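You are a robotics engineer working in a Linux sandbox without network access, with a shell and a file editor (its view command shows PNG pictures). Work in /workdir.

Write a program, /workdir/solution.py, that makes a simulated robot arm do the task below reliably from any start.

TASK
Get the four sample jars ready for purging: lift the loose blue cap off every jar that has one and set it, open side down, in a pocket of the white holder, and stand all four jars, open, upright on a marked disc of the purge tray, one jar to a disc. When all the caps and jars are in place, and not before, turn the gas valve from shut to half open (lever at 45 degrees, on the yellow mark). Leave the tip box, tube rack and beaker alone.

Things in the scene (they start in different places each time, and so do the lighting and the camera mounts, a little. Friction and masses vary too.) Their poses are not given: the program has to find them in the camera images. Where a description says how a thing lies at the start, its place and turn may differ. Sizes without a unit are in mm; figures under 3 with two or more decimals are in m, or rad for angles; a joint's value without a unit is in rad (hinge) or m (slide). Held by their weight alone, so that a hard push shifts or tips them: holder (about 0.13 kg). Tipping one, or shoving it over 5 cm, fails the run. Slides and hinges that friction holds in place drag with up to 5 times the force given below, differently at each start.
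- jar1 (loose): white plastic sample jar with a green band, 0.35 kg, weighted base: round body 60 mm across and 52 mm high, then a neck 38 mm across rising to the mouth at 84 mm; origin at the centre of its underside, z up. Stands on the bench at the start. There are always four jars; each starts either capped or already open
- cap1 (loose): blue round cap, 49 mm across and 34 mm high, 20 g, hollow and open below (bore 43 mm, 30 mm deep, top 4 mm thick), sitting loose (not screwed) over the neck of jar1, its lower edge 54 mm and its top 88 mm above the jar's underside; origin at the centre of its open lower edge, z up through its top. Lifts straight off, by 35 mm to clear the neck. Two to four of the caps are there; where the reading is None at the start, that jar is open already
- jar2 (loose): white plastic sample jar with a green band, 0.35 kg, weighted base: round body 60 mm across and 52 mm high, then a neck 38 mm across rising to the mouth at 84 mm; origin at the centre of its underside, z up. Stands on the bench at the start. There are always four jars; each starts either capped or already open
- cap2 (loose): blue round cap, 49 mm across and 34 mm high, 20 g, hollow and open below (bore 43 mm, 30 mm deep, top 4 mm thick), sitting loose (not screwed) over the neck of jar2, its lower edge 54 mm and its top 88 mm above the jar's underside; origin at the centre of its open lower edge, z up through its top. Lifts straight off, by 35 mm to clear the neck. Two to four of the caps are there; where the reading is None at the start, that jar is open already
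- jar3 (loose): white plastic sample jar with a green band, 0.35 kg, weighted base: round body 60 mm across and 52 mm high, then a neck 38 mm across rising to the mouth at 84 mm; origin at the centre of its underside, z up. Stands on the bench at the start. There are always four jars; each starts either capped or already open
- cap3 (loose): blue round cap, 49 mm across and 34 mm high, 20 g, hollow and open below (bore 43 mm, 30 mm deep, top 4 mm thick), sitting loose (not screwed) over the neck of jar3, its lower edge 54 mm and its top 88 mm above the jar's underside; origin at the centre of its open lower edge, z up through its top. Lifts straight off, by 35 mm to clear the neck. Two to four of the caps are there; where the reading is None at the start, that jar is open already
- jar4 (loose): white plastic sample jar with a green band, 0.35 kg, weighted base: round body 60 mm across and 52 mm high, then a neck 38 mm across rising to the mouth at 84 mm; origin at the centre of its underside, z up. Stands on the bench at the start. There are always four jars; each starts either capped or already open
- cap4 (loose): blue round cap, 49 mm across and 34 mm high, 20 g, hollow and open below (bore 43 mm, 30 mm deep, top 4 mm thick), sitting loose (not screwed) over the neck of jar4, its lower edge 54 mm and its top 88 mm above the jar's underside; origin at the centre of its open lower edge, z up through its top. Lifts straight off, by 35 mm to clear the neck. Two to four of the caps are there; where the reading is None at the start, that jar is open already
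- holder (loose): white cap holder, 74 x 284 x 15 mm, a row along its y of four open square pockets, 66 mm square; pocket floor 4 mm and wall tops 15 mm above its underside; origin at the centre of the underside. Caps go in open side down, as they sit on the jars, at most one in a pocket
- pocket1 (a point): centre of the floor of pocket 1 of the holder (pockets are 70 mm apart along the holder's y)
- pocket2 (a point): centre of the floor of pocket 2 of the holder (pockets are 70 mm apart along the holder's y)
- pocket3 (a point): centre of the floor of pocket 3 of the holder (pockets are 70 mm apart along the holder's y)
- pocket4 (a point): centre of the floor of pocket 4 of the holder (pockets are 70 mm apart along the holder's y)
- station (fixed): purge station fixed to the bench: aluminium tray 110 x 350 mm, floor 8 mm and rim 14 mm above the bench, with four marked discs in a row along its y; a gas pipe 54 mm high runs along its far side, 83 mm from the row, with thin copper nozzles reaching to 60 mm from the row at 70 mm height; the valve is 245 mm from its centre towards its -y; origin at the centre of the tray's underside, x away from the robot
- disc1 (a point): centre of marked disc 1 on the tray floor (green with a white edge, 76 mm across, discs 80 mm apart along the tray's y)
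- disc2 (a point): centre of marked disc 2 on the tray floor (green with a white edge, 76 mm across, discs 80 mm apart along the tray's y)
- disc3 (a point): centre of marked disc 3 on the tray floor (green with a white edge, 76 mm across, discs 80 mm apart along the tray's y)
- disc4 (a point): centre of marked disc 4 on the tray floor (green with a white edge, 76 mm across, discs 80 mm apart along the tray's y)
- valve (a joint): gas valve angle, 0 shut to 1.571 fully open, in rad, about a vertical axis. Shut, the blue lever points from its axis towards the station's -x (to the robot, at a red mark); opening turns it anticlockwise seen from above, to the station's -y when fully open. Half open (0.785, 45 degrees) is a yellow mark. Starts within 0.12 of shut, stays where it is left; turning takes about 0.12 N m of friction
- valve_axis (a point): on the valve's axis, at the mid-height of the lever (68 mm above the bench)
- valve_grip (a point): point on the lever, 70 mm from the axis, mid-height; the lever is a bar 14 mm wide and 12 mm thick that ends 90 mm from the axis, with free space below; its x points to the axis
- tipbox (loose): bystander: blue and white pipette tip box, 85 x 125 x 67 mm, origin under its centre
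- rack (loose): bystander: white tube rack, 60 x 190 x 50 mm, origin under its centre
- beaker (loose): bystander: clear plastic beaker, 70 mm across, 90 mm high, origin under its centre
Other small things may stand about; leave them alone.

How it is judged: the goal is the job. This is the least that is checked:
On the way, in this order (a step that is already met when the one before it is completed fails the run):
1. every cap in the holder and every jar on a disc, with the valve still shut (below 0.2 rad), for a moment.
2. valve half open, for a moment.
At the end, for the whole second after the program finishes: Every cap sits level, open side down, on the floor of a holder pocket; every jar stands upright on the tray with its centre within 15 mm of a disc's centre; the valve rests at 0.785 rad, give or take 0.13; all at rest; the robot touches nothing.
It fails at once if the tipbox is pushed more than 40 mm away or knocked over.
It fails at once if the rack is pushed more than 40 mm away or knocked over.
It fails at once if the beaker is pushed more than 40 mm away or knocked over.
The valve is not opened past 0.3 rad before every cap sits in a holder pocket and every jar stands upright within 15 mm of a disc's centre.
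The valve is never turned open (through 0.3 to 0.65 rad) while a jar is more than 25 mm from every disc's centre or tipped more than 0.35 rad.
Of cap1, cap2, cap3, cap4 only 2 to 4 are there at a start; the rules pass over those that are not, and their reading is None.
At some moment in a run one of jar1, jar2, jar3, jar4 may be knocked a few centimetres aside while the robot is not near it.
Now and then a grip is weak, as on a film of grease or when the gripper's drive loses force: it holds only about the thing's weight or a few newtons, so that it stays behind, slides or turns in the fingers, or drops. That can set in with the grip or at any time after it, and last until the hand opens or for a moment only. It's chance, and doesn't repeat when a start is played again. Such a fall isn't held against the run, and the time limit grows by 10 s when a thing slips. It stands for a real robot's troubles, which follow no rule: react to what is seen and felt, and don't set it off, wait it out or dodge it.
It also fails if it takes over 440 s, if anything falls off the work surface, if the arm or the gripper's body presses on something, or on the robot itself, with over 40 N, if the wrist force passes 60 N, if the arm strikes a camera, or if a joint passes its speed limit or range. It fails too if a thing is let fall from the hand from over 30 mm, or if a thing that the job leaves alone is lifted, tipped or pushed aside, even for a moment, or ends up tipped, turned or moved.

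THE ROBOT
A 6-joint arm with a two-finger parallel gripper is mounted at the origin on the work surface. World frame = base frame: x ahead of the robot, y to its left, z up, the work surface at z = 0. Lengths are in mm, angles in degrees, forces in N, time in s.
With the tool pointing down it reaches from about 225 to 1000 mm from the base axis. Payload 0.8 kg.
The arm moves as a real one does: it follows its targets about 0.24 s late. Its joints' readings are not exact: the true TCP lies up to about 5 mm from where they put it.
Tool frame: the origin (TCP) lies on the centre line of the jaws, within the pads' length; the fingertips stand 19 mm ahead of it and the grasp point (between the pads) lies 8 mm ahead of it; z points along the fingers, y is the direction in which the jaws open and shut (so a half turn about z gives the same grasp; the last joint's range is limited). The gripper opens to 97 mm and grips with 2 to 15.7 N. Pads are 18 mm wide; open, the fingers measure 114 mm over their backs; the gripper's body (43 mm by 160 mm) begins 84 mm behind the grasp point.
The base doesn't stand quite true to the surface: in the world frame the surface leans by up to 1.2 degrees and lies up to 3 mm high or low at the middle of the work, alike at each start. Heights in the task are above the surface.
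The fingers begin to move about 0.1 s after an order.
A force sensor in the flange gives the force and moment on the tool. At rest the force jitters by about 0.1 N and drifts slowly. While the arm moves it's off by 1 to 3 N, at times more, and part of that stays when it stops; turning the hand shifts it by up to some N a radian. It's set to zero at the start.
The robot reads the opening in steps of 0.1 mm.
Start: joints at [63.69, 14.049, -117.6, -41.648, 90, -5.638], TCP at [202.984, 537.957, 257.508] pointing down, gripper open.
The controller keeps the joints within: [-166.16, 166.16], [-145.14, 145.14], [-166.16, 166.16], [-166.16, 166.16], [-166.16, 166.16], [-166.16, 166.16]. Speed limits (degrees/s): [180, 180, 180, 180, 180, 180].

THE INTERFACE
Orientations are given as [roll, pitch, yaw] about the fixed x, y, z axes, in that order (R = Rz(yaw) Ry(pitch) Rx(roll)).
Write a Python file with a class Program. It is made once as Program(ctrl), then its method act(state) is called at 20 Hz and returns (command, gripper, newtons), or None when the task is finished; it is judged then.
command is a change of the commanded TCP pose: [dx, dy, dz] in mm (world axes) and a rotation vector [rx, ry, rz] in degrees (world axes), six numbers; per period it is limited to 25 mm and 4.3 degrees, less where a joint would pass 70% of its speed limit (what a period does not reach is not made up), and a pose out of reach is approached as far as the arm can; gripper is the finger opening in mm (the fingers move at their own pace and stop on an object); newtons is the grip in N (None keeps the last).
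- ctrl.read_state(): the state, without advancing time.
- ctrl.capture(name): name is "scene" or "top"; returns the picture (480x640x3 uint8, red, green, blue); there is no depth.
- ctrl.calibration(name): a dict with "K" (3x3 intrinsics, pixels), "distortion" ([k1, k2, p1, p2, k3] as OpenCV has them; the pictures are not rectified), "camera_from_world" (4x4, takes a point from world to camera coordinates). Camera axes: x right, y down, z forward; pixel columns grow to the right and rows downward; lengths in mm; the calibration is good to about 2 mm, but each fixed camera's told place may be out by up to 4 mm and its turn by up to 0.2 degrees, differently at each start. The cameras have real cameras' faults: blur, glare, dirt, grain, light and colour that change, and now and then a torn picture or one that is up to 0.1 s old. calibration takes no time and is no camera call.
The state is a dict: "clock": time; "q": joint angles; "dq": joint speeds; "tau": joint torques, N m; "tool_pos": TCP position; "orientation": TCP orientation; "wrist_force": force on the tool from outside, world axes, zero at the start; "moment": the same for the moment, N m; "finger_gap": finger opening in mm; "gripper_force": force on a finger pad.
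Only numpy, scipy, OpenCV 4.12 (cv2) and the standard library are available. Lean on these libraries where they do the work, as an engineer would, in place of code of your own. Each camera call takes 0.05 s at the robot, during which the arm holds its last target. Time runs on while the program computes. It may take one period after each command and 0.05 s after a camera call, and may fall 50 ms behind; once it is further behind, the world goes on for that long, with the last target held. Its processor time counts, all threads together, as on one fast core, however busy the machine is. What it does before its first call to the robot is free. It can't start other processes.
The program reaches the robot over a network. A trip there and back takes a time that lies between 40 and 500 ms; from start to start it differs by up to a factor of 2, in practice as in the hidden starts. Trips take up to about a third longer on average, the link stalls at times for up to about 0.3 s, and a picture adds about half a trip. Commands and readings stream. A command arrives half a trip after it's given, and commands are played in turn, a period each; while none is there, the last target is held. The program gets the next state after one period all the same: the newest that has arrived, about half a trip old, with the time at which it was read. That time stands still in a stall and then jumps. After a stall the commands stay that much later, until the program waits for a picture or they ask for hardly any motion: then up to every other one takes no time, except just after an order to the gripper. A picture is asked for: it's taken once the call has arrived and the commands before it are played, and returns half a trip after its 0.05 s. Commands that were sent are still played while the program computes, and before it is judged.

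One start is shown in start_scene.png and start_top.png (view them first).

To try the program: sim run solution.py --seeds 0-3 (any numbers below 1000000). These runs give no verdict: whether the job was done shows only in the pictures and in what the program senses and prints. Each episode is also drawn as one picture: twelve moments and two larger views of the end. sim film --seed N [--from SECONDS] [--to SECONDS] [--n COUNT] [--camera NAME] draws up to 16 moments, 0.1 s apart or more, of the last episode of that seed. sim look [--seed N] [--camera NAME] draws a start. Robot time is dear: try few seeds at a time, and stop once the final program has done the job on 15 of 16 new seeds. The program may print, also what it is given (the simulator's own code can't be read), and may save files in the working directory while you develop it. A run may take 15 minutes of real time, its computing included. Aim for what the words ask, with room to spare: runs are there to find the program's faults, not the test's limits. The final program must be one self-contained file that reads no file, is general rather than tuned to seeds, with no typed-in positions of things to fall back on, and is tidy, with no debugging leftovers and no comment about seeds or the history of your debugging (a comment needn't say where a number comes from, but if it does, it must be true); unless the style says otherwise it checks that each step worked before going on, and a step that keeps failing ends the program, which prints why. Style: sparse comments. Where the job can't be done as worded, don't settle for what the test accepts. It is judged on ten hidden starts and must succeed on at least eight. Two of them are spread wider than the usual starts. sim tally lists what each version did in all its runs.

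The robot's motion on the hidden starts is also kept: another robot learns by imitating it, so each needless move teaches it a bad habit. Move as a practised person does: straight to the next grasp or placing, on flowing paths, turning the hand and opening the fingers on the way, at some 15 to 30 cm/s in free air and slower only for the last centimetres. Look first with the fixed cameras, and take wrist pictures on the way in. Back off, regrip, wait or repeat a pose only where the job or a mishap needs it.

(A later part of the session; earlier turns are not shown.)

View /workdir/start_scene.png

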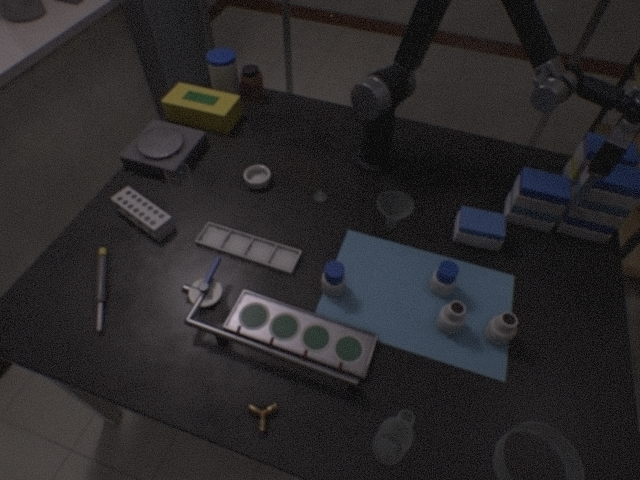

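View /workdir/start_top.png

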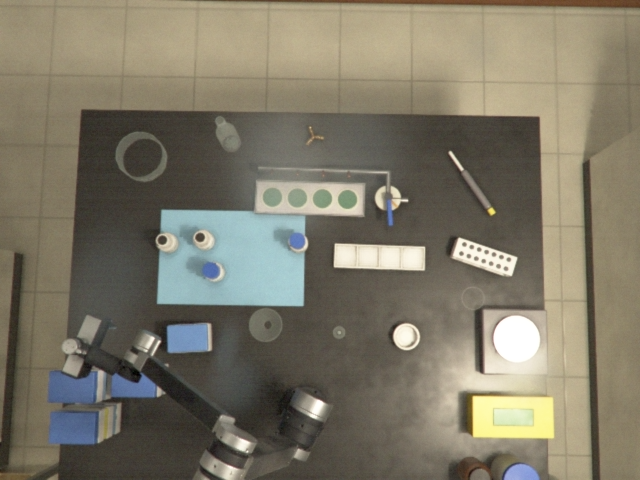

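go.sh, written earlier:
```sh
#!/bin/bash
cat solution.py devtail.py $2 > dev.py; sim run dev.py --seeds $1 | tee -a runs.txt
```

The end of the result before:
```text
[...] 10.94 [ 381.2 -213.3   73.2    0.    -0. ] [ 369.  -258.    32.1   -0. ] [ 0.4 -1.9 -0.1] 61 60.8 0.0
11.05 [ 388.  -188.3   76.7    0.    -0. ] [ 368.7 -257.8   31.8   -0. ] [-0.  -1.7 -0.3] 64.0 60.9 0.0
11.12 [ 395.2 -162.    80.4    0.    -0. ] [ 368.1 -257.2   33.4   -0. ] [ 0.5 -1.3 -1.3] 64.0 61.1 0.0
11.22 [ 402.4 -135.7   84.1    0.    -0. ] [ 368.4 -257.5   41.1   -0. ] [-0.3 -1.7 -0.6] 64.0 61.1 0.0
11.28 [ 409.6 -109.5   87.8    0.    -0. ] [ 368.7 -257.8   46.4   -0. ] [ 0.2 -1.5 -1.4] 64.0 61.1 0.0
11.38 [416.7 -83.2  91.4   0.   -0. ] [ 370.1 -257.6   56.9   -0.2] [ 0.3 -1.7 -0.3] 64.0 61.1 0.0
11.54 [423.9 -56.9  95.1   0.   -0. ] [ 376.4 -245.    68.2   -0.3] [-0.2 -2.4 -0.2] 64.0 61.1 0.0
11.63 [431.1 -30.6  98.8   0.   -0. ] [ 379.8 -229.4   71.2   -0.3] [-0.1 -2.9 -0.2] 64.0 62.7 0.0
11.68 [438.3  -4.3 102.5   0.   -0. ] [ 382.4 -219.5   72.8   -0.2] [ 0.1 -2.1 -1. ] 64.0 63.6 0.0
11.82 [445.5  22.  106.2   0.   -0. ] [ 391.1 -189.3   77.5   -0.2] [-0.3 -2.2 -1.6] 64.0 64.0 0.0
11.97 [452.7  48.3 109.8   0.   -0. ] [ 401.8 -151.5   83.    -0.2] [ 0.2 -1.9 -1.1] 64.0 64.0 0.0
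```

```bash
cd /workdir; cat > an.py <<'E'
import sys
from lg import *
from solution import *
for k in sys.argv[1:]:
    R=load(k);P=[r for r in R if r[0]=='pic'];print('==',k)
    for r in P[2:]:
        b=bench(R,r)
        if r[4] is None or not b.jars: continue
        v=View(b.cameras[r[1]=='scene'],r[2]);o=[]
        for j in b.jars:
            s,p=v.find(b.jar_shape(j.xy,j.capped),around(j.xy,6,2))
            ref=b.discs[np.argmin(distance(b.discs,j.xy))] if b.on_disc(j) else j.xy
            o.append('%s%s%.2f(%.0f,%.0f)'%('h' if b.hidden(r[4],np.r_[j.xy,86]) else '','C' if j.capped else 'D' if b.on_disc(j) else 'J',s,*(p[:2]-ref)))
        for c in b.caps:
            s,p=v.find(CAP.raised(4),around(c.xy,8,2));o.append('%sp%.2f(%.0f,%.0f)'%('h' if b.hidden(r[4],np.r_[c.xy,30]) else '',s,*(p[:2]-c.xy)))
        if b.valve_angle>.3: o.append('valve %.2f/%.3f'%b.read_valve([v],np.arange(-.3,1.7,.005)))
        print(r[1][0],'%.1f'%r[3]['clock'],r[5]['cal']*1,r[4][:2].round(),*o)
E
python3 an.py 515456 397552
cat > pic.py <<'E'
import sys,cv2
from lg import *
R=load(sys.argv[1]);P=[r for r in R if r[0]=='pic'];o=[]
for i in sys.argv[2:]:
    r=P[int(i)];c=r[2][170:410,140:600] if r[1]=='scene' else r[2][120:360,80:540]
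    c=np.clip(c*(250/np.percentile(c,99.7)),0,255).astype(np.uint8);o.append(cv2.resize(c,None,fx=2.2,fy=2.2,interpolation=cv2.INTER_CUBIC))
if len(o)%2:o.append(o[0]*0)
cv2.imwrite('pics/o.png',np.vstack([np.hstack(o[i:i+2]) for i in range(0,len(o),2)])[...,::-1])
E
python3 pic.py 515456 2 -6 -2 -1
```

View /workdir/pics/o.png

```text
== 515456
s 4.6 0 [433. 199.] C0.52(-2,-1) J0.73(-0,0) hC0.58(1,1) C0.48(-2,-0)
s 11.7 1 [435. 194.] C0.55(-2,-2) J0.73(-0,0) hJ0.64(-5,-3) C0.48(-1,-1) p0.67(-0,-1)
s 19.7 1 [529. 282.] C0.60(-3,-1) hJ0.65(1,-0) D0.91(3,-0) C0.49(-1,-1) p0.69(-2,0)
s 27.4 1 [628. 321.] hC0.54(-2,-2) D0.89(3,-0) D0.91(3,-0) hC0.44(-2,-1) p0.75(-3,-0)
s 35.1 1 [628. 321.] hJ0.66(-4,-1) D0.91(3,-0) D0.91(3,-0) hC0.42(-2,-1) p0.72(-2,-1) p0.73(-5,-1)
s 38.6 1 [636. 290.] hJ0.01(11,2) D0.91(3,-0) D0.91(3,-0) hC0.46(0,-1) p0.75(-3,-1) p0.73(-5,-0)
s 39.0 1 [636. 290.] hJ0.32(1,2) D0.87(3,-0) D0.90(3,-0) hC0.59(-2,-1) p0.61(-1,-1) p0.62(-4,-0)
s 46.9 1 [566. 432.] D0.94(2,0) D0.90(3,-0) D0.92(3,-0) hC0.52(-1,-1) p0.71(-2,-1) p0.74(-6,-1)
s 54.7 1 [566. 432.] D0.93(2,0) D0.91(3,-0) D0.92(3,-0) hJ0.09(-7,-0) p0.68(-2,-0) p0.70(-5,-1) p0.68(-1,-0)
s 55.2 1 [566. 432.] D0.93(3,0) D0.90(3,-0) D0.91(3,-0) hJ0.11(-9,-1) p0.70(-2,-0) p0.72(-4,0) p0.71(-2,-1)
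s 55.7 1 [566. 432.] D0.93(2,0) D0.90(3,-0) D0.91(3,-0) hJ0.12(-9,-1) p0.70(-1,-0) p0.71(-4,-1) p0.70(-3,-1)
s 56.1 1 [566. 432.] D0.93(2,0) D0.90(3,-0) D0.90(3,-0) hJ0.15(-9,-1) p0.71(-2,-1) p0.69(-3,-0) p0.67(-1,-1)
t 56.6 1 [566. 432.] D0.92(2,0) D0.93(2,0) D0.93(3,-0) hJ0.16(12,-9) p0.90(2,-2) p0.76(1,-2) p0.68(2,-2)
== 397552
s 5.4 0 [485. 179.] hJ0.94(0,-0) J0.90(0,0) hC0.77(-1,-2) C0.80(-2,-1)
s 13.6 1 [487. 175.] hJ0.92(1,-0) J0.90(0,0) hJ0.91(-5,-3) C0.79(-2,-0) p0.77(-1,-4)
s 21.7 1 [495. 319.] hJ-0.13(-10,-10) hJ0.91(-0,-0) D0.93(4,-1) hC0.76(-2,-1) p0.78(-0,-3)
s 30.2 1 [495. 319.] hJ0.16(12,9) hJ0.92(-0,-0) D0.93(4,-1) hJ0.90(-3,-2) p0.66(-1,-4) p0.75(-1,-2)
s 38.3 1 [385. 302.] hJ0.91(1,-0) J0.14(13,12) D0.93(4,-1) D0.94(5,-1) p0.64(-1,-4) p0.75(-1,-3)
s 39.0 1 [385. 302.] hJ0.93(0,0) J0.92(0,0) D0.93(4,-1) D0.94(5,-1) p0.66(-1,-4) p0.74(-1,-3)
s 47.2 1 [413. 470.] D0.94(3,-1) hJ0.88(0,0) D0.93(4,-1) D0.94(5,-1) p0.65(-1,-4) p0.75(-1,-3)
s 55.0 1 [ 461. -313.] D0.94(3,-1) D0.92(3,-1) D0.94(4,-1) D0.95(5,-1) hp0.63(-1,-4) p0.71(-1,-3)
s 59.3 1 [ 482. -359.] D0.95(3,-1) D0.92(3,-1) D0.94(4,-1) D0.95(5,-1) p0.64(-0,-4) p0.72(-1,-3) valve 0.71/0.803
t 60.0 1 [ 482. -359.] D0.93(2,-1) D0.92(3,-1) D0.93(3,-2) D0.93(5,-2) p0.87(2,-4) p0.91(3,-4) valve 0.12/0.823
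```

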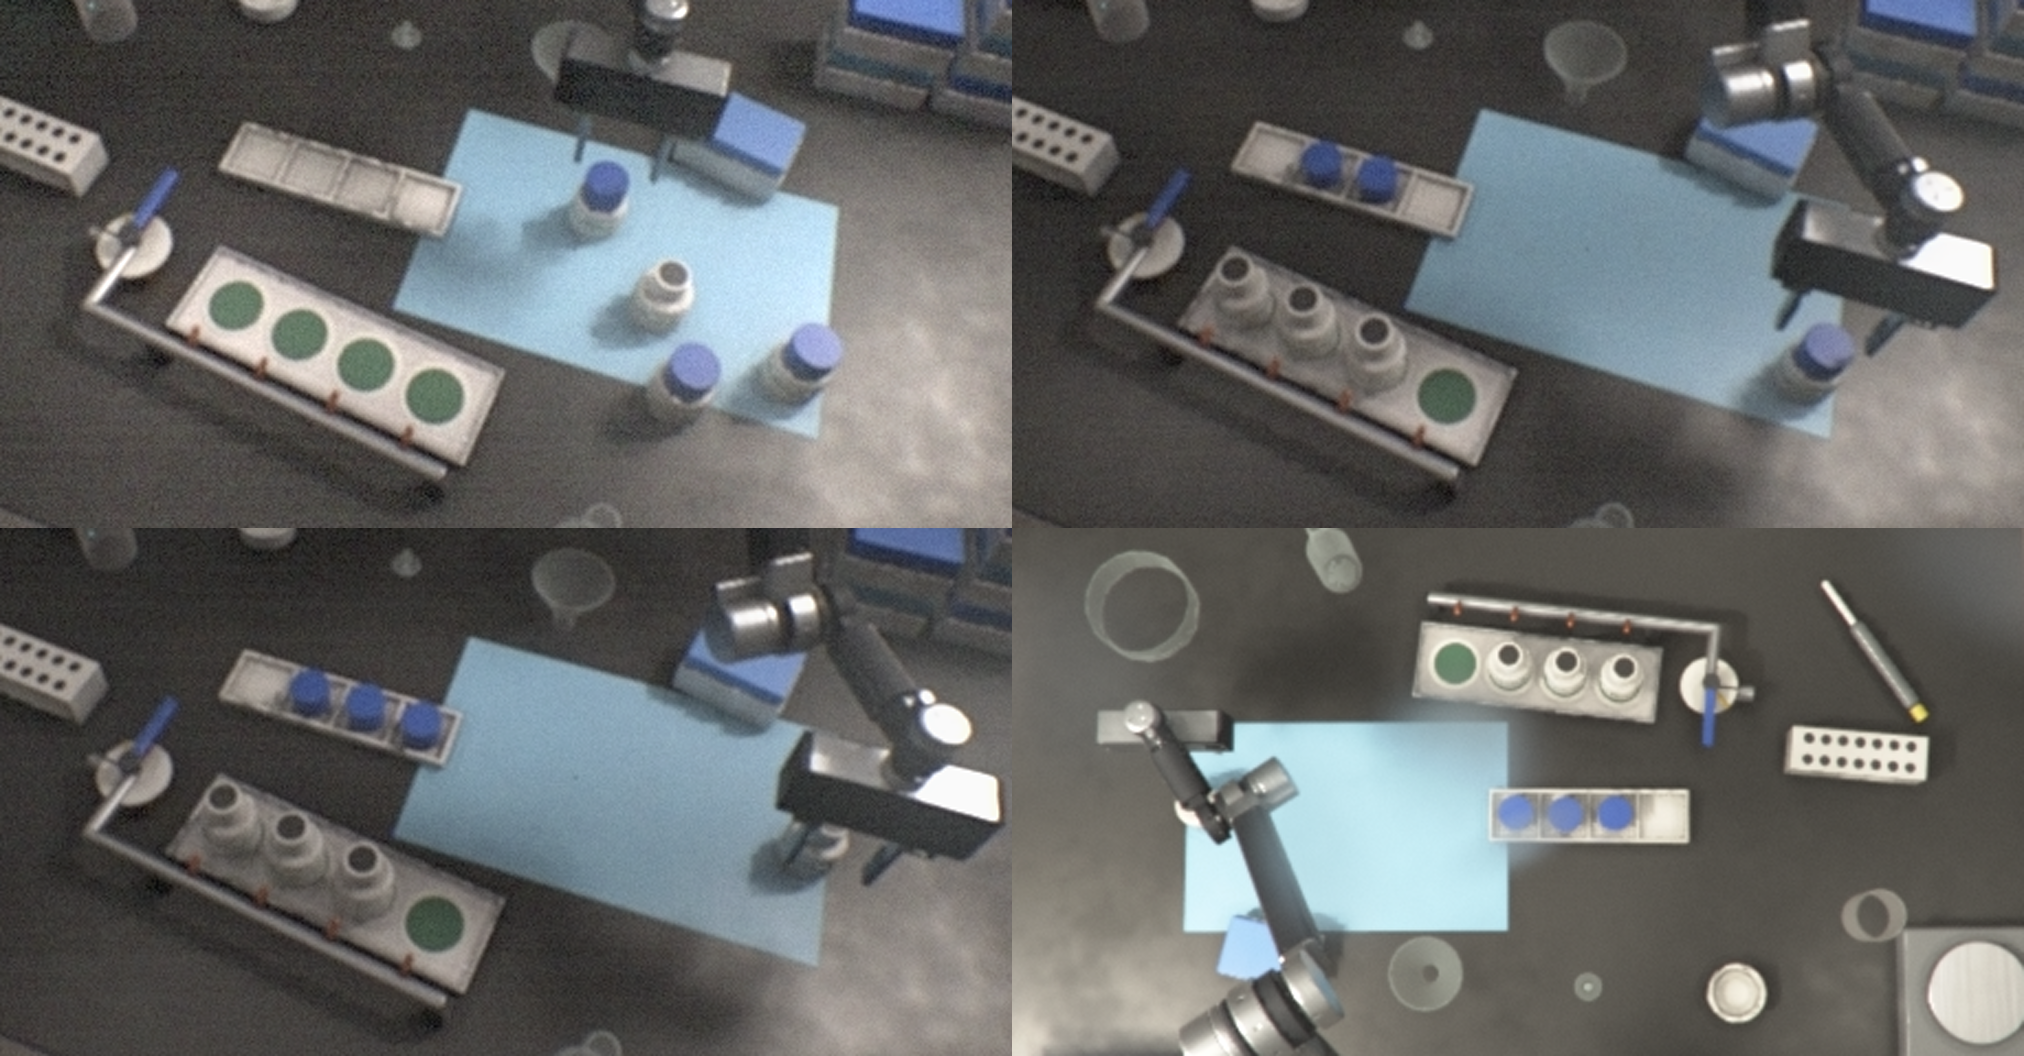

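```bash
cd /workdir; cat > ed.py <<'E'
s=open('solution.py').read()
a=s.index('@dataclass(eq=False)\nclass Jar'); b=s.index('# ---------------------------------------------------------------- planning')
s=s[:a]+'''def triangulate(views, shape, poses, count, lifts):
    """(xy, height of the underside) of the things with this outline that both cameras show, best first."""
    top, scene = views
    scores = top.score(shape.raised(lifts.mean()), poses)
    found = []
    for _ in range(count):
        best = poses[np.argmax(scores)]
        scores[distance(poses, best) < 35] = -1
        score, pose = top.find(shape.raised(lifts.mean()), best[None])
        pixel = top.camera.project(np.r_[pose[:2], shape.top + lifts.mean()])
        places = np.array([top.camera.locate(pixel, shape.top + lift) for lift in lifts])
        fits = np.array([scene.score(shape.raised(lift), np.r_[xy, 0])[0] for xy, lift in zip(places, lifts)])
        good = fits > fits.max() - 0.05
        if min(score, fits.max()) > SEEN / 2 and score + fits.max() > 3 * SEEN:
            found.append((score + fits.max(), places[good].mean(0), lifts[good].mean()))
    return [row[1:] for row in sorted(found, key=lambda row: -row[0])]


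@dataclass(eq=False)
class Jar:
    xy: np.ndarray
    capped: bool
    base: float = 0.0
    lean: float = None  # the direction in which it may be leaning

    @property
    def shape(self):
        return CAP.raised(self.base + CAP_SEAT) if self.capped else MOUTH.raised(self.base)


@dataclass(eq=False)
class Cap:
    """A cap that is off its jar."""
    xy: np.ndarray
    base: float = POCKET_FLOOR
    lean: float = None
    loose: bool = False
    checked: bool = False


class Bench:
    """What is known of the things on the bench."""

    def __init__(self, top, scene):
        self.cameras = top, scene
        self.pairs, self.hand_marks = [], []
        self.jars, self.caps, self.cap_count = [], [], 0
        self.station = self.holder = self.tip_box = self.area = None
        self.valve_angle = 0.0

    @property
    def discs(self):
        return placed(self.station, DISCS)

    @property
    def pockets(self):
        return placed(self.holder, POCKETS)

    @property
    def valve_axis(self):
        return placed(self.station, VALVE_AXIS)

    def lever_point(self, angle, radius=LEVER_RADIUS):
        return self.valve_axis - radius * unit(self.station[2] + angle)

    def floor(self, xy):
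        return TRAY_FLOOR if np.all(np.abs(local(self.station, xy)) < TRAY_HALF) else 0.0

    def off_pocket(self, xy):
        """Offset from the nearest pocket, in the holder's frame."""
        return local(self.holder, xy) - POCKETS[np.argmin(distance(self.pockets, xy))]

    def lean(self, xy, reach):
        """The direction across the holder's wall or the tray's rim, if a thing seen here may be resting on one."""
        if np.all(np.abs(local(self.holder, xy)) < HOLDER_HALF + reach):
            return self.holder[2] + np.argmax(np.abs(self.off_pocket(xy))) * np.pi / 2
        beyond = np.abs(local(self.station, xy)) - TRAY_HALF
        if -35 < beyond.max() < reach:
            return self.station[2] + np.argmax(beyond) * np.pi / 2
        return None

    def on_disc(self, jar):
        return not jar.capped and distance(self.discs, jar.xy).min() < 10

    def open_ground(self):
        """Poses at which to look for jars and caps. The valve is left out: its hub looks like a jar's mouth."""
        poses = grid(np.arange(*WORK_X, 4.0), np.arange(*WORK_Y, 4.0), [0])
        return poses[distance(poses, self.valve_axis) > 55]

    def discover(self, views):
        """Find everything in a first pair of views. Returns what could not be found, if anything."""
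        poses = grid(np.arange(*WORK_X, 10.0), np.arange(-420, 330, 10.0), np.radians(np.arange(-45, 46, 5.0)))
        station, = search(views, DISC_ROW, poses[poses[:, 0] > 400], slack=18)
        if station.scores.min() < SEEN:
            return "the tray"
        self.pairs = []
        self.add_pairs(station, DISCS[[0, 3]], 0.7)
        self.align()
        self.station = Sighting.near(views, DISC_ROW, station.pose, 14).pose

        holder, = search(views, HOLDER, poses[np.abs(local(self.station, poses[:, :2])[:, 0]) > 85])
        if holder.scores.max() < SEEN:
            return "the holder"
        found = [s for shape in (CAP.raised(CAP_SEAT), MOUTH) for s in search(views, shape, self.open_ground(), 5)]
        found = sorted((s for s in found if distance(*s.poses) < 9), key=lambda s: -s.scores.sum())[:4]
        if len(found) < 4 or found[3].scores.mean() < 1.75 * SEEN:
            return "four jars"
        for s in found + [holder]:
            if s.scores.min() > 1.5 * SEEN:
                self.add_pairs(s, [(0, 0)], 0.8 if s.shape is MOUTH else 2.0)
        self.align()

        self.station = Sighting.near(views, DISC_ROW, self.station, 6).pose
        self.holder = Sighting.near(views, HOLDER, holder.pose, 6).pose
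        self.jars = [Jar(Sighting.near(views, s.shape, s.pose, 6).pose[:2], s.shape is not MOUTH) for s in found]
        self.cap_count = sum(jar.capped for jar in self.jars)
        score, self.valve_angle = self.read_valve(views, np.arange(-0.25, 0.25, 0.005))
        if score < SEEN:
            return "the valve's lever"
        poses = grid(np.arange(200, 700, 12.0), np.arange(*WORK_Y, 12.0), np.radians(np.arange(-90, 90, 15.0)))
        box, = search(views, TIP_BOX, poses)
        self.tip_box = box.pose if box.scores.mean() > SEEN / 2 else None
        self.area = ConvexHull(np.vstack([[j.xy for j in self.jars], self.discs, self.pockets])).equations
        return None

    def rediscover(self, views):
        """Find the holder, caps and jars afresh after a mishap. Returns what could not be found, if anything."""
        poses = around(self.holder, 48, 6, np.radians(np.arange(-16, 17, 4)))
        holder, = search(views, HOLDER, poses)
        if holder.scores.max() > SEEN and distance(placed(holder.pose, POCKETS), self.pockets).max() > 4:
            self.holder = holder.pose
        poses = self.open_ground()
        blue = triangulate(views, CAP, poses, self.cap_count + 2, np.arange(-6.0, 96, 2))[:self.cap_count]
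        if len(blue) < self.cap_count:
            return "every cap"

        jars, caps = [], []
        for xy, base in blue:
            if abs(base - self.floor(xy) - CAP_SEAT) < 9:
                jars.append(Jar(xy, True, self.floor(xy)))
            elif np.abs(self.off_pocket(xy)).max() < 7 and any(distance(c.xy, xy) < 12 and not c.loose for c in self.caps):
                caps.append(Cap(xy, checked=True))
            else:
                lean = self.lean(xy, 28)
                base = self.floor(xy) if lean is None and base < 20 else np.maximum(base, POCKET_FLOOR)
                caps.append(Cap(xy, base, lean, loose=True))
                if base > CAP_SEAT and distance([j.xy for j in self.jars], xy).min() < 40:
                    jars.append(min(self.jars, key=lambda j: distance(j.xy, xy)))
                    jars[-1].capped = False
        for xy, base in triangulate(views, MOUTH, poses, 7, np.arange(-4.0, 22, 1)):
            lean = self.lean(xy, 60) if distance([j.xy for j in self.jars if j.lean is None] + [(0, 0)], xy).min() > 6 else None
            if all(distance(xy, jar.xy) > 30 for jar in jars):
                jars.append(Jar(xy, False, self.floor(xy) if lean is None else max(base, 0), lean))
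        if len(jars) < 4:
            return "four upright jars"
        self.jars, self.caps = jars[:4], caps
        return None

    def add_pairs(self, sighting, points, spread):
        height = sighting.shape.top
        for point in points:
            pixels = [camera.project(np.r_[placed(pose, point), height])
                      for camera, pose in zip(self.cameras, sighting.poses)]
            self.pairs.append((*pixels, height, spread))

    def align(self):
        """Correct both cameras so that they agree with each other and with where the hand was seen."""
        top, scene = self.cameras
        prior = np.tile([2.5, 2.5, 2.5, 0.1, 0.1, 0.1], 2)

        def residuals(error):
            top.correct(error[:6] * prior[:6])
            scene.correct(error[6:] * prior[6:])
            return np.concatenate([error]
                                  + [(top.locate(a, h) - scene.locate(b, h)) / spread for a, b, h, spread in self.pairs]
                                  + [(scene.locate(pixel, p[2]) - p[:2]) / 0.6 for pixel, p in self.hand_marks])

        residuals(optimize.least_squares(residuals, np.zeros(12), method="lm", ftol=1e-3).x)

    def calibrate_on_hand(self, view, hand):
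        """Tie the cameras to the arm by the bright top face of the hand, which must be at rest."""
        height = hand[2] + GRASP_TO_HAND_TOP
        score, pose = view.find(HAND.raised(height), around(hand[[0, 1, 3]], 12, 1.5))
        if score < 1.5 * SEEN:
            return
        self.hand_marks = [(view.camera.project(np.r_[pose[:2], height]), np.r_[hand[:2] + HAND_SEEN_AT, height])]
        top = self.cameras[0]
        before = copy(top)
        self.align()

        def corrected(xy):
            return top.locate(before.project(np.r_[xy, 40]), 40)

        for thing in self.jars + self.caps:
            thing.xy = corrected(thing.xy)
        for frame in (self.station, self.holder):
            origin, ahead = map(corrected, placed(frame, [(0, 0), (100, 0)]))
            frame[:] = *origin, np.arctan2(*(ahead - origin)[::-1])

    def read_valve(self, views, angles):
        poses = grid(*self.valve_axis[:, None], self.station[2] + angles)
        scores = np.mean([view.score(LEVER, poses) for view in views], 0)
        return scores.max(), np.median(angles[scores > scores.max() - 0.1])

    def hidden(self, hand, point):
        """Whether the hand or the arm may stand between the scene camera and a point."""
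        camera = self.cameras[1]
        corners = placed(hand[[0, 1, 3]], grid([-25, 25], [-82, 82]))
        parts = ([(*c, hand[2] + h) for c in corners for h in (-GRASP_TO_TIP, GRASP_TO_HAND_TOP)],
                 [(*(hand[:2] * share + c), hand[2] + h) for c in grid([-50, 50], [-50, 50])
                  for share, h in ((1, 160), (1, 280), (0.6, 230), (0.3, 700))])
        pixel = tuple(camera.project(point))
        return any(cv2.pointPolygonTest(cv2.convexHull(camera.project(np.float32(part))), pixel, True) > -14
                   for part in parts)

    def follow(self, view, jar):
        """Look for a jar where it should be, then nearby, and take note of where it is."""
        score, pose = view.find(jar.shape, around(jar.xy, 8, 2))
        if score > SEEN and distance(pose, jar.xy) < (7 if jar.capped else 10):
            if not jar.capped and jar.lean is None:
                jar.xy = pose[:2]
            return Seen.AS_BELIEVED
        poses = around(jar.xy, 132, 4)
        others = [other.xy for other in self.jars if other is not jar] + [self.valve_axis]
        poses = poses[distance(poses[:, None], others).min(1) > 52]
        if jar.capped:
            poses = poses[np.any(np.abs(local(self.holder, poses[:, :2] - (35, 0))) > HOLDER_HALF + 10, axis=1)
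                          | (distance(poses, jar.xy) < 20)]
        score, pose = view.find(jar.shape, poses)
        if score < 1.75 * SEEN:
            return Seen.MISSING
        jar.base, jar.lean = self.floor(pose[:2]), None
        jar.xy = view.find(jar.shape, around(pose, 8, 2))[1][:2]
        return Seen.MOVED

    def check(self, view, hand, needed):
        """Compare a scene view with what is believed. The needed things must show; others may be hidden."""
        seen = [Seen.AS_BELIEVED]
        for jar in self.jars:
            if jar in needed:
                seen.append(self.follow(view, jar))
            elif not self.hidden(hand, np.r_[jar.xy, 86]) and self.follow(view, jar) == Seen.MOVED:
                seen.append(Seen.MOVED)
        for cap in self.caps:
            if not cap.checked and (cap in needed or not self.hidden(hand, np.r_[cap.xy, 30])):
                score, pose = view.find(CAP_IN_POCKET, around(cap.xy, 8, 2))
                cap.checked = score > SEEN and np.abs(self.off_pocket(pose[:2])).max() < 7
                seen.append(Seen.AS_BELIEVED if cap.checked else Seen.MISSING)
        return max(seen)

    def obstacles(self, without=None):
        """Rows of x, y, radius and height."""
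        rows = [(*j.xy, 30, j.base + JAR_TOP) for j in self.jars if j is not without]
        rows += [(*c.xy, 25, c.base + CAP.top) for c in self.caps if c is not without]
        rows += [(*p, 9, 62) for p in placed(self.station, grid([83], np.linspace(-245, 180, 18)))]
        rows += [(*p, 6, 75) for p in placed(self.station, DISCS + (66, 0))]
        rows += [(*self.valve_axis, 45, 80)]
        rows += [(*self.lever_point(self.valve_angle, r), 9, 74) for r in (55, 70, 83)]
        if self.tip_box is not None:
            rows += [(*p, 18, 67) for p in placed(self.tip_box, grid([-28, 0, 28], [-48, -16, 16, 48]))]
        return np.array(rows)


'''+s[b:]
a=s.index('@dataclass(frozen=True)\nclass Grip')
s=s[:a]+'''@dataclass(frozen=True)
class Grip:
    """How a thing is held and carried."""
    width: float
    height: float  # of the grasp point above the thing's underside
    overlap: float  # of the fingers with the thing
    newtons: float
    lift: float  # the part of the lift that is taken gently
    carry: float  # the underside's height in free air


CAP_GRIP = Grip(width=49, height=28, overlap=17, newtons=7, lift=30, carry=52)
JAR_GRIP = Grip(width=38, height=75, overlap=20, newtons=12, lift=8, carry=48)


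class Program:
    def __init__(self, ctrl):
        self.ctrl = ctrl
        self.arm = Arm()
        self.bench = Bench(*(Camera(ctrl.calibration(name)) for name in ("top", "scene")))
        self.home = None
        self.script = self.run()

    def act(self, state):
        self.arm.state = state
        try:
            return next(self.script, None)
        except Failure as failure:
            print("Stopped:", failure)
            return None

    def view(self, name):
        return View(self.bench.cameras[name == "scene"], self.ctrl.capture(name))

    def survey(self, find):
        for _ in range(6):
            missing = find((self.view("top"), self.view("scene")))
            if not missing:
                return
        raise Failure(f"can't find {missing} in the pictures")

    def run(self):
        bench = self.bench
        self.survey(bench.discover)
        self.home = self.arm.pose = self.arm.measured
        jar, mishap, mishaps = None, None, 0
        while mishaps < 10:
            try:
                if mishap and mishap.needs_survey:
                    yield from self.travel(self.home[:2], self.home[2] - GRASP_TO_TIP, CAP_GRIP.width + ROOM)
                    yield from self.arm.hold(0.2)
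                    self.survey(bench.rediscover)
                mishap = None
                loose = [cap for cap in bench.caps if cap.loose]
                waiting = [j for j in bench.jars if not bench.on_disc(j)]
                if loose:
                    yield from self.fetch_cap(loose[0])
                elif waiting:
                    jar = jar if jar in waiting else min(waiting, key=self.effort)
                    yield from self.serve(jar)
                elif (yield from self.set_valve()):
                    print("Done: caps in the holder, jars on the discs, valve half open.")
                    return
            except Mishap as error:
                mishap, mishaps = error, mishaps + 1
                print(f"{self.arm.state['clock']:.1f} s: {mishap}")
        raise Failure(f"too many mishaps, the last: {mishap}")

    def free_disc(self, jar):
        """The disc to fill: the one the jar is at, or the farthest free one, so that later jars need not pass it."""
        bench = self.bench
        others = [j.xy for j in bench.jars if j is not jar]
        room = distance(bench.discs[:, None], others).min(1)
        free = bench.discs[room >= min(68, room.max())]
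        away = distance(free, jar.xy)
        return free[np.argmin(away) if away.min() < 50 else np.argmax(away)]

    def free_pocket(self, xy, cap=None):
        """The pocket to fill: the one the cap is at, or the farthest of the near ones that will be needed."""
        bench = self.bench
        others = [c for c in bench.caps if c is not cap]
        free = [p for p in bench.pockets if all(distance(p, c.xy) > 52 for c in others)]
        if not free:
            raise Failure("no pocket is free")
        free.sort(key=lambda p: distance(p, xy))
        return free[0] if distance(free[0], xy) < 50 else free[:bench.cap_count - len(others)][-1]

    def effort(self, jar):
        """Jars in the way on the tray come first, then those with the easiest way to their disc."""
        bench = self.bench
        cost, _ = route(np.r_[jar.xy, 0], np.r_[self.free_disc(jar), 0], bench.obstacles(jar), 30, JAR_GRIP.carry,
                        bench.area)
        return distance(bench.discs, jar.xy).min() > 68, cost

    def path(self, points, lift, yaw):
        """Poses along a route, turning the hand while it crosses."""
        share = np.r_[0, np.linspace(0, 1, len(points) - 2), 1]
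        return np.c_[points + (0, 0, lift), self.arm.pose[3] + share * (yaw - self.arm.pose[3])]

    def travel(self, xy, tips, gap, yaw=0.0, **options):
        """Take the empty hand to a place, with the fingertips at the given height, opening it on the way."""
        arm = self.arm
        start = arm.pose[:3] - (0, 0, GRASP_TO_TIP)
        _, points = route(start, np.r_[xy, tips], self.bench.obstacles(), max(gap, arm.gap) / 2 + 12, 56)
        for command in arm.move(self.path(points, GRASP_TO_TIP, yaw), **options):
            yield command
            if distance(arm.pose, start) > min(40, distance(xy, start) / 2 - 1):
                arm.gap = gap

    def look(self, needed):
        """Check the bench with the scene camera until a picture brings no surprise; rise if the hand hides a thing."""
        arm, bench = self.arm, self.bench
        at_rest, risen = not bench.hand_marks, False
        if at_rest:
            yield from arm.hold(0.45)
        for _ in range(5):
            view = self.view("scene")
            seen = bench.check(view, arm.pose, needed)
            if seen == Seen.AS_BELIEVED:
                if at_rest:
                    arm.state = self.ctrl.read_state()
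                    arm.pose = arm.measured
                    bench.calibrate_on_hand(view, arm.pose)
                return view
            if seen == Seen.MOVED:
                print(f"{arm.state['clock']:.1f} s: a jar has moved")
            elif risen:
                break
            else:
                at_rest, risen = False, True
                yield from arm.move([arm.pose + (0, 0, 120, 0)])
                yield from arm.hold(0.2)
        raise Mishap("a jar or a cap is not where it should be")

    def serve(self, jar):
        """Take the cap off a jar or, if it is open, stand it on a disc."""
        bench = self.bench
        grip = CAP_GRIP if jar.capped else JAR_GRIP
        yield from self.travel(jar.xy, jar.base + JAR_TOP + CLEAR, grip.width + ROOM)
        yield from self.look([jar])
        source = np.r_[jar.xy, jar.base + (CAP_SEAT if jar.capped else 0)]
        yield from self.grasp(source, grip, jar)
        if jar.capped:
            goal = np.r_[self.free_pocket(jar.xy), POCKET_FLOOR]
            lost = yield from self.carry(source, goal, grip, bench.obstacles())
            if lost is not None:
                raise Mishap("a cap slipped", needs_survey=distance(lost, source) > 15)
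            jar.capped = False
            bench.caps.append(Cap(goal[:2]))
        else:
            goal = np.r_[self.free_disc(jar), TRAY_FLOOR]
            lost = yield from self.carry(source, goal, grip, bench.obstacles(jar))
            if lost is not None:
                if distance(lost, source) > 15:
                    jar.xy, jar.base, jar.lean = lost, bench.floor(lost), bench.lean(lost, 65)
                raise Mishap("a jar slipped", needs_survey=jar.lean is not None or bench.on_disc(jar))
            jar.xy, jar.base, jar.lean = goal[:2], TRAY_FLOOR, None

    def fetch_cap(self, cap):
        bench = self.bench
        source, goal = np.r_[cap.xy, cap.base], np.r_[self.free_pocket(cap.xy, cap), POCKET_FLOOR]
        yield from self.grasp(source, CAP_GRIP, cap)
        obstacles = bench.obstacles(cap)
        if (yield from self.carry(source, goal, CAP_GRIP, obstacles)) is not None:
            raise Mishap("a cap slipped")
        bench.caps[bench.caps.index(cap)] = Cap(goal[:2])

    def grasp_yaw(self, thing, gap, tips):
        """A yaw at which the open fingers clear the neighbours and, closing, straighten a leaning thing."""
        obstacles = self.bench.obstacles(thing)
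        obstacles = obstacles[obstacles[:, 3] > tips - 4]
        obstacles = obstacles[distance(obstacles, thing.xy) > 25]
        yaws = np.radians(np.arange(-90, 91, 10))
        fingers = thing.xy + (gap / 2 + 4) * unit(yaws[:, None] + (np.pi / 2, -np.pi / 2))
        room = (distance(fingers[:, :, None], obstacles) - obstacles[:, 2]).min((1, 2))
        wish = 0 if thing.lean is None else np.abs(np.sin(yaws - thing.lean))
        return yaws[np.argmax(np.minimum(room, 10) + 4 * wish - 0.5 * np.abs(yaws))]

    def pressing(self):
        """A watch for moves in which the hand should touch nothing."""
        rest = self.arm.state["wrist_force"][2]
        return lambda: self.arm.state["wrist_force"][2] - rest > 14

    def grasp(self, source, grip, thing):
        arm = self.arm
        gap, tips = grip.width + ROOM, source[2] + grip.height - GRASP_TO_TIP
        unsure = isinstance(thing, Cap) or thing.lean is not None
        yield from self.travel(source[:2], tips, gap, self.grasp_yaw(thing, gap, tips), watch=self.pressing(),
                               last=(grip.overlap + 8, CREEP) if unsure else (12, GENTLE))
        if arm.alarmed:
            raise Mishap("the fingers ran into something")
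        arm.gap, arm.newtons = grip.width - 8, grip.newtons
        yield from arm.hold(0.25)

    def carry(self, source, goal, grip, obstacles):
        """Lift what is held, set it down at the goal and let go. Returns None, or where it was lost."""
        arm = self.arm
        closed_by = arm.state["clock"] + 1.3
        alarm = {}

        def watch():
            spare = arm.state["finger_gap"] - grip.width
            if spare < -5 or spare > 10 and arm.state["clock"] > closed_by:
                alarm.update(place=arm.measured[:2], holding=spare > 0)
            return bool(alarm)

        # The creep is long enough to notice a loss before the shut fingers could press on the fallen thing.
        _, points = route(source, goal, obstacles, 30, grip.carry, self.bench.area)
        yield from arm.move(self.path(points, grip.height, 0), first=(grip.lift, GENTLE), last=(grip.overlap, CREEP),
                            watch=watch)
        if alarm and not alarm["holding"]:
            return alarm["place"]
        if alarm:
            _, points = route(arm.pose[:3] - (0, 0, grip.height), source, obstacles, 30, grip.carry, self.bench.area)
            yield from arm.move(self.path(points, grip.height, 0), last=(grip.overlap, CREEP))
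        yield from arm.hold(0.1)
        arm.gap = grip.width + (ROOM if alarm else 12)
        yield from arm.hold(0.15)
        if alarm:
            raise Mishap("the hand had a wrong hold and put the thing back")
        return None

    def set_valve(self):
        """Check that all is in place and turn the lever. Returns whether the job is seen to be done."""
        arm, bench = self.arm, self.bench
        hover = LEVER_HEIGHT + 50
        yield from self.travel(bench.lever_point(bench.valve_angle), hover - GRASP_TO_TIP, 40,
                               bench.station[2] + bench.valve_angle)
        for _ in range(5):
            view = yield from self.look(bench.jars + bench.caps)
            if not all(map(bench.on_disc, bench.jars)):
                return False
            score, angle = bench.read_valve([view], np.arange(-0.3, 1.7, 0.005))
            if score < SEEN:
                continue
            if abs(angle - HALF_OPEN) < 0.07:
                return True
            if abs(angle - bench.valve_angle) > 0.06:
                bench.valve_angle = angle
            arc = np.array([(*bench.lever_point(a), LEVER_HEIGHT + 1, bench.station[2] + a)
                            for a in np.linspace(bench.valve_angle, HALF_OPEN, 20)])
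            yield from arm.move([arc[0] + (0, 0, 40, 0), arc[0]], last=(12, GENTLE), watch=self.pressing())
            if arm.alarmed:
                continue
            arm.gap, arm.newtons = 6, 12
            yield from arm.hold(0.25)
            yield from arm.move(arc, speed=150)
            bench.valve_angle = HALF_OPEN
            yield from arm.hold(0.3)
            arm.gap = 44
            yield from arm.hold(0.15)
            yield from arm.move([arc[-1] + (0, 0, hover - LEVER_HEIGHT, 0)])
            yield from arm.hold(0.15)
        raise Failure("the valve is not seen to rest half open")
'''
def rep(a,b):
    global s
    assert s.count(a)==1,a
    s=s.replace(a,b)
rep('from dataclasses import dataclass, replace\n','from copy import copy\nfrom dataclasses import dataclass, replace\nfrom enum import IntEnum\n')
rep('SPEED, ACCELERATION, CREEP = 280.0, 650.0, 17.0','HAND_SEEN_AT = np.array([0.0, 0.0])\nSPEED, GENTLE, CREEP, ACCELERATION = 280.0, 70.0, 17.0, 650.0')
rep('CLEAR = 18.0\n','CLEAR = 18.0  # height kept above obstacles\nROOM = 26.0  # how much wider than a thing the fingers open\n')
rep('POCKET_FLOOR, TRAY_FLOOR = 4.0, 8.0\n','POCKET_FLOOR, TRAY_FLOOR, CAP_SEAT, JAR_TOP = 4.0, 8.0, 54.0, 88.0\nHOLDER_HALF, TRAY_HALF = np.array([37.0, 142.0]), np.array([55.0, 175.0])\n')
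rep('''    """A move was cut short."""
''','''    """A step went wrong and has to be planned again."""

    def __init__(self, message, needs_survey=True):
        super().__init__(message)
        self.needs_survey = needs_survey


class Seen(IntEnum):
    AS_BELIEVED, MOVED, MISSING = range(3)
''')
rep('34, 0, 9, 9)\n','34, 3, 9, 9)\nCAP_IN_POCKET = replace(CAP.raised(POCKET_FLOOR), bottom=13)\n')
rep('count=1, slack=14','count=1, slack=6')
rep('''def timed(poses, speed, creep):
    """Round the corners of a chain of poses and sample it once a period. The last `creep` mm are taken slowly."""
    scale = np.array([1, 1, 1, MM_PER_RAD, MM_PER_RAD])''','''def timed(poses, speed=SPEED, first=(0, SPEED), last=(0, SPEED)):
    """Round the corners of a chain of poses and sample it once a period.

    `first` and `last` are the length and the speed of slow stretches at the ends.
    """
    scale = np.array([1, 1, 1, MM_PER_RAD])''')
rep('''    limit[along > along[-1] - creep] = CREEP ** 2
''','''    for within, slow in ((along < first[0], first[1]), (along > along[-1] - last[0], last[1])):
        limit[within] = np.minimum(limit[within], slow ** 2)
''')
rep('[np.pi, pose[4], pose[3]]','[np.pi, 0, pose[3]]')
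rep("then the hand's yaw and pitch","then the hand's yaw")
rep('''        _, pitch, yaw = turn.as_euler("xyz")
        return np.r_[grasp[:2], grasp[2] - BENCH @ np.r_[grasp[:2], 1], yaw, pitch]''','''        return np.r_[grasp[:2], grasp[2] - BENCH @ np.r_[grasp[:2], 1], turn.as_euler("xyz")[2]]''')
rep('''self.gap, self.newtons = 97.0, 10.0
''','''self.gap, self.newtons = 97.0, 10.0
        self.alarmed = False
''')
a=s.index('    def move(self, poses');b=s.index('    def back_off')
s=s[:a]+'''    def move(self, poses, watch=None, **pace):
        """Run through the poses. If `watch` returns True on the way, back off upwards and set `alarmed`."""
        self.alarmed = False
        for pose in timed(np.vstack([self.pose, poses]), **pace):
            velocity = pose - self.pose
            yield self.step(pose)
            if watch and watch():
                self.alarmed = True
                yield from self.back_off(velocity)
                return

'''+s[b:]
rep('''    grasp = pose[:3] + (0, 0, BENCH @ np.r_[pose[:2], 1])
    return grasp - orientation(pose).apply([0, 0, TCP_TO_GRASP])''','''    return pose[:3] + (0, 0, BENCH @ np.r_[pose[:2], 1] + TCP_TO_GRASP)''')
open('solution.py','w').write(s)
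E
python3 ed.py
sed -i "s/jars=\[(j.xy, j.capped) for/jars=[dict(vars(j)) for/; s/cal=s.calibrated/cal=bool(b.hand_marks), n=b.cap_count/; s/station=b.station, holder=b.holder/station=copy.copy(b.station), holder=copy.copy(b.holder)/; s/import pickle, copy/import pickle, copy as _copy/; s/copy.copy(/_copy.copy(/g" devtail.py
sed -i 's/S.Jar(\*j)/S.Jar(**j)/; s/k=np.array(\[1,1,1,57.3,57.3\])/k=np.array([1,1,1,57.3])/; s/    return b$/    b.cap_count=B["n"];return b/' lg.py
sed -i 's/b.jar_shape(j.xy,j.capped)/j.shape/; s/CAP.raised(4)/CAP_IN_POCKET/' an.py t4.py
OMP_NUM_THREADS=1 python3 t4.py | cut -c1-200 | head -24; ./go.sh 0,1,11
```

```text
0 0.47 b0.91/0.66[-2.3 -1.8] d0.73/0.78[0. 0.] b0.76/0.71[-1.4  0.1] b0.89/0.51[-1.3 -1.1] w0.58/0.57[-1.6  0.4] [286.4 338.9  -0.3] valve 0.86/0.04 0.69/0.03
1 0.48 d0.94/0.92[0.  0.4] b0.88/0.84[-2.  -0.5] b0.84/0.83[-2.5 -1.5] b0.83/0.80[ 1.1 -0.8] w0.92/0.82[1.3 4.5] [240.4 356.4   0.1] valve 0.83/0.07 0.73/0.03
2 0.45 b0.82/0.55[ 1.  -0.7] b0.84/0.44[-0.2 -2.2] b0.85/0.42[ 2.4 -1.4] b0.81/0.43[-2.7 -0.4] w0.87/0.68[0.7 0.9] [243.1 358.   -0.2] valve 0.80/0.09 0.66/0.08
3 0.46 d0.92/0.94[0.8 0. ] d0.90/0.90[0.4 0.6] b0.84/0.80[ 0.7 -0.2] b0.79/0.81[-0.8  0. ] w0.89/0.72[1.7 2.1] [299.4 423.9   0.1] valve 0.83/0.04 0.67/0.03
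4 0.46 b0.89/0.58[-1.  -1.7] b0.90/0.56[-1.5 -1.4] b0.88/0.51[ 1.9 -0.5] b0.90/0.35[ 1.9 -1.6] w0.82/0.63[-1.7  0.9] [261.8 388.3  -0. ] valve 0.86/0.07 0.60/0.05
5 0.45 b0.78/0.63[-1.1 -0.5] b0.65/0.74[-0.2 -2. ] b0.65/0.73[-1.5 -1.9] b0.19/0.78[-5.9 -1.3] w0.37/-0.19[-0.6  1.2] [274.  401.1  -0.3] valve 0.67/0.10 0.61/0.11
   rep [ 0.5  0.  -0.7  0.6 -2.6  0.4 -0.2  0.8 -0.2 -0.2 -0.7  0.3]
6 0.43 b0.88/0.72[-0.9  0.9] b0.91/0.67[-2.7 -0.7] b0.86/0.69[-0.6 -0.6] b0.82/0.50[-1.9 -0.3] w0.95/0.77[-0.4  2.2] [291.4 340.3  -0.1] valve 0.85/-0.01 0.64/-0.03
7 0.42 d0.89/0.85[0.  0.2] b0.87/0.78[-1.9 -1.3] b0.87/0.77[ 0.3 -1.8] b0.85/0.75[-0.3 -2.3] w0.71/0.67[-0.1  0.7] [279.6 387.6   0.1] valve 0.85/0.07 0.71/0.04
8 0.42 d0.60/0.79[-0.4 -0.6] b0.52/0.70[-0.2  0.2] b0.41/0.63[-0.4 -1. ] b0.58/0.34[1.  0.2] w0.84/0.65[0.4 0.7] [278.4 338.1  -0.2] valve 0.74/0.11 0.63/0.09
9 0.41 b0.83/0.78[-2.5 -1.6] b0.77/0.73[0.3 0. ] b0.72/0.76[-0.5 -0.9] b0.64/0.72[ 0.5 -1.3] w0.92/0.84[-0.2  1.9] [264.8 385.    0.3] valve 0.75/0.01 0.74/-0.02
10 0.41 b0.88/0.65[-0.7  0.2] b0.73/0.70[ 1.4 -1.6] b0.86/0.54[0.8 0.9] b0.57/0.55[-1.3  0.3] w0.74/0.60[-0.1  0.6] [322.6 369.4  -0.5] valve 0.55/0.07 0.66/0.07
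11 0.47 d0.92/0.67[-0.9  0.2] b0.84/0.63[-1.3 -2. ] b0.83/0.59[-1.1 -2. ] b0.83/0.55[-1.3  0.6] w0.83/0.27[ 0.1 -1. ] [235.2 355.3   0. ] valve 0.81/0.03 0.63/0.03
12 0.45 d0.87/0.90[-0.8  0. ] d0.84/0.93[ 0.2 -0.2] b0.75/0.75[-3.  -0.5] b0.69/0.68[1.  0.1] w0.59/0.50[0.  1.3] [297.6 403.2  -0.2] valve 0.87/0.09 0.67/0.07
13 0.44 b0.89/0.72[1.1 0.4] b0.90/0.70[-2.6 -0.1] b0.89/0.67[1. 0.] b0.88/0.64[-0.7 -1.2] w0.87/0.57[-0.6  0.9] [266.4 336.2   0.1] valve 0.88/0.08 0.74/0.07
   rep [-2.1  0.9 -2.3  0.8 -1.8  0.8 -1.4  0.2 -2.   0.8 -1.6  0.6]
14 0.46 b0.88/0.74[ 1.8 -1.4] b0.87/0.73[-1.  -0.8] b0.85/0.73[ 0.9 -1.1] b0.87/0.71[1.1 0.1] w0.86/0.68[-1.1  0.7] [255.1 344.2  -0.2] valve 0.86/0.11 0.73/0.09
15 0.43 d0.91/0.93[-0.2  0.9] b0.89/0.82[-2.5 -1.9] b0.86/0.74[1.2 0.5] b0.86/0.63[ 1.8 -0.6] w0.89/0.61[-0.1  1.3] [245.2 337.5  -0.1] valve 0.81/-0.00 0.57/0.01
16 0.43 b0.88/0.81[-3.9 -1.7] b0.87/0.79[-0.6 -0.9] b0.85/0.80[-0.2 -1.8] b0.84/0.80[ 0.4 -2.2] w0.82/0.63[-2.3  0. ] [276.4 423.   -0.2] valve 0.78/0.07 0.76/0.07
17 0.44 d0.92/0.60[0.  0.4] b0.87/0.58[ 1.  -1.6] b0.88/0.49[0.7 1.2] b0.87/0.40[ 0.2 -1.3] w0.72/0.27[ 0.7 -0.4] [264.1 394.9   0.3] valve 0.85/0.10 0.66/0.11
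18 0.42 d0.89/0.80[-0.2  0. ] d0.92/0.63[-0.2  0. ] b0.88/0.65[0.4 0.4] b0.86/0.44[-0.6 -1. ] w0.93/0.76[-1.3  0.7] [255.9 409.7   0.1] valve 0.79/0.04 0.53/0.06
19 0.42 b0.92/0.81[-1.  -2.2] b0.89/0.78[-3.2 -1. ] b0.88/0.76[0.6 0.1] b0.89/0.73[ 2.1 -1.4] w0.83/0.07[0.5 0.7] [279.4 416.5  -0.1] valve 0.87/0.04 0.42/0.04
top 0.6222655 [ -4.4 -13.7]
scene 0.13367634 [ -6.7 -11. ]
seed 0: ran (68.38 s, 0.49 s of it while the program computed)
  peaks (forces smoothed over 0.04 s; joint_speed as a share of its limit): {'wrist_N': 14.4, 'joint_speed': 0.22}
  printed:
    key 515456
    52.8 s: a jar has moved
    Done: caps in the holder, jars on the discs, valve half open.
    t 65.925
seed 1: ran (76.83 s, 0.45 s of it while the program computed)
  peaks (forces smoothed over 0.04 s; joint_speed as a share of its limit): {'wrist_N': 9.83, 'joint_speed': 0.22}
  printed:
    key 303299
    46.6 s: a jar has moved
    Done: caps in the holder, jars on the discs, valve half open.
    t 74.275
seed 11: ran (77.35 s, 0.5 s of it while the program computed)
  peaks (forces smoothed over 0.04 s; joint_speed as a share of its limit): {'wrist_N': 14.88, 'joint_speed': 0.23}
  printed:
    key 305453
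    27.1 s: a jar has moved
    Done: caps in the holder, jars on the discs, valve half open.
    t 74.95
seed 0 drawn, picture: /workdir/pics/film_27_0.png
seed 1 drawn, picture: /workdir/pics/film_27_1.png
seed 11 drawn, picture: /workdir/pics/film_27_11.png
3 run
```

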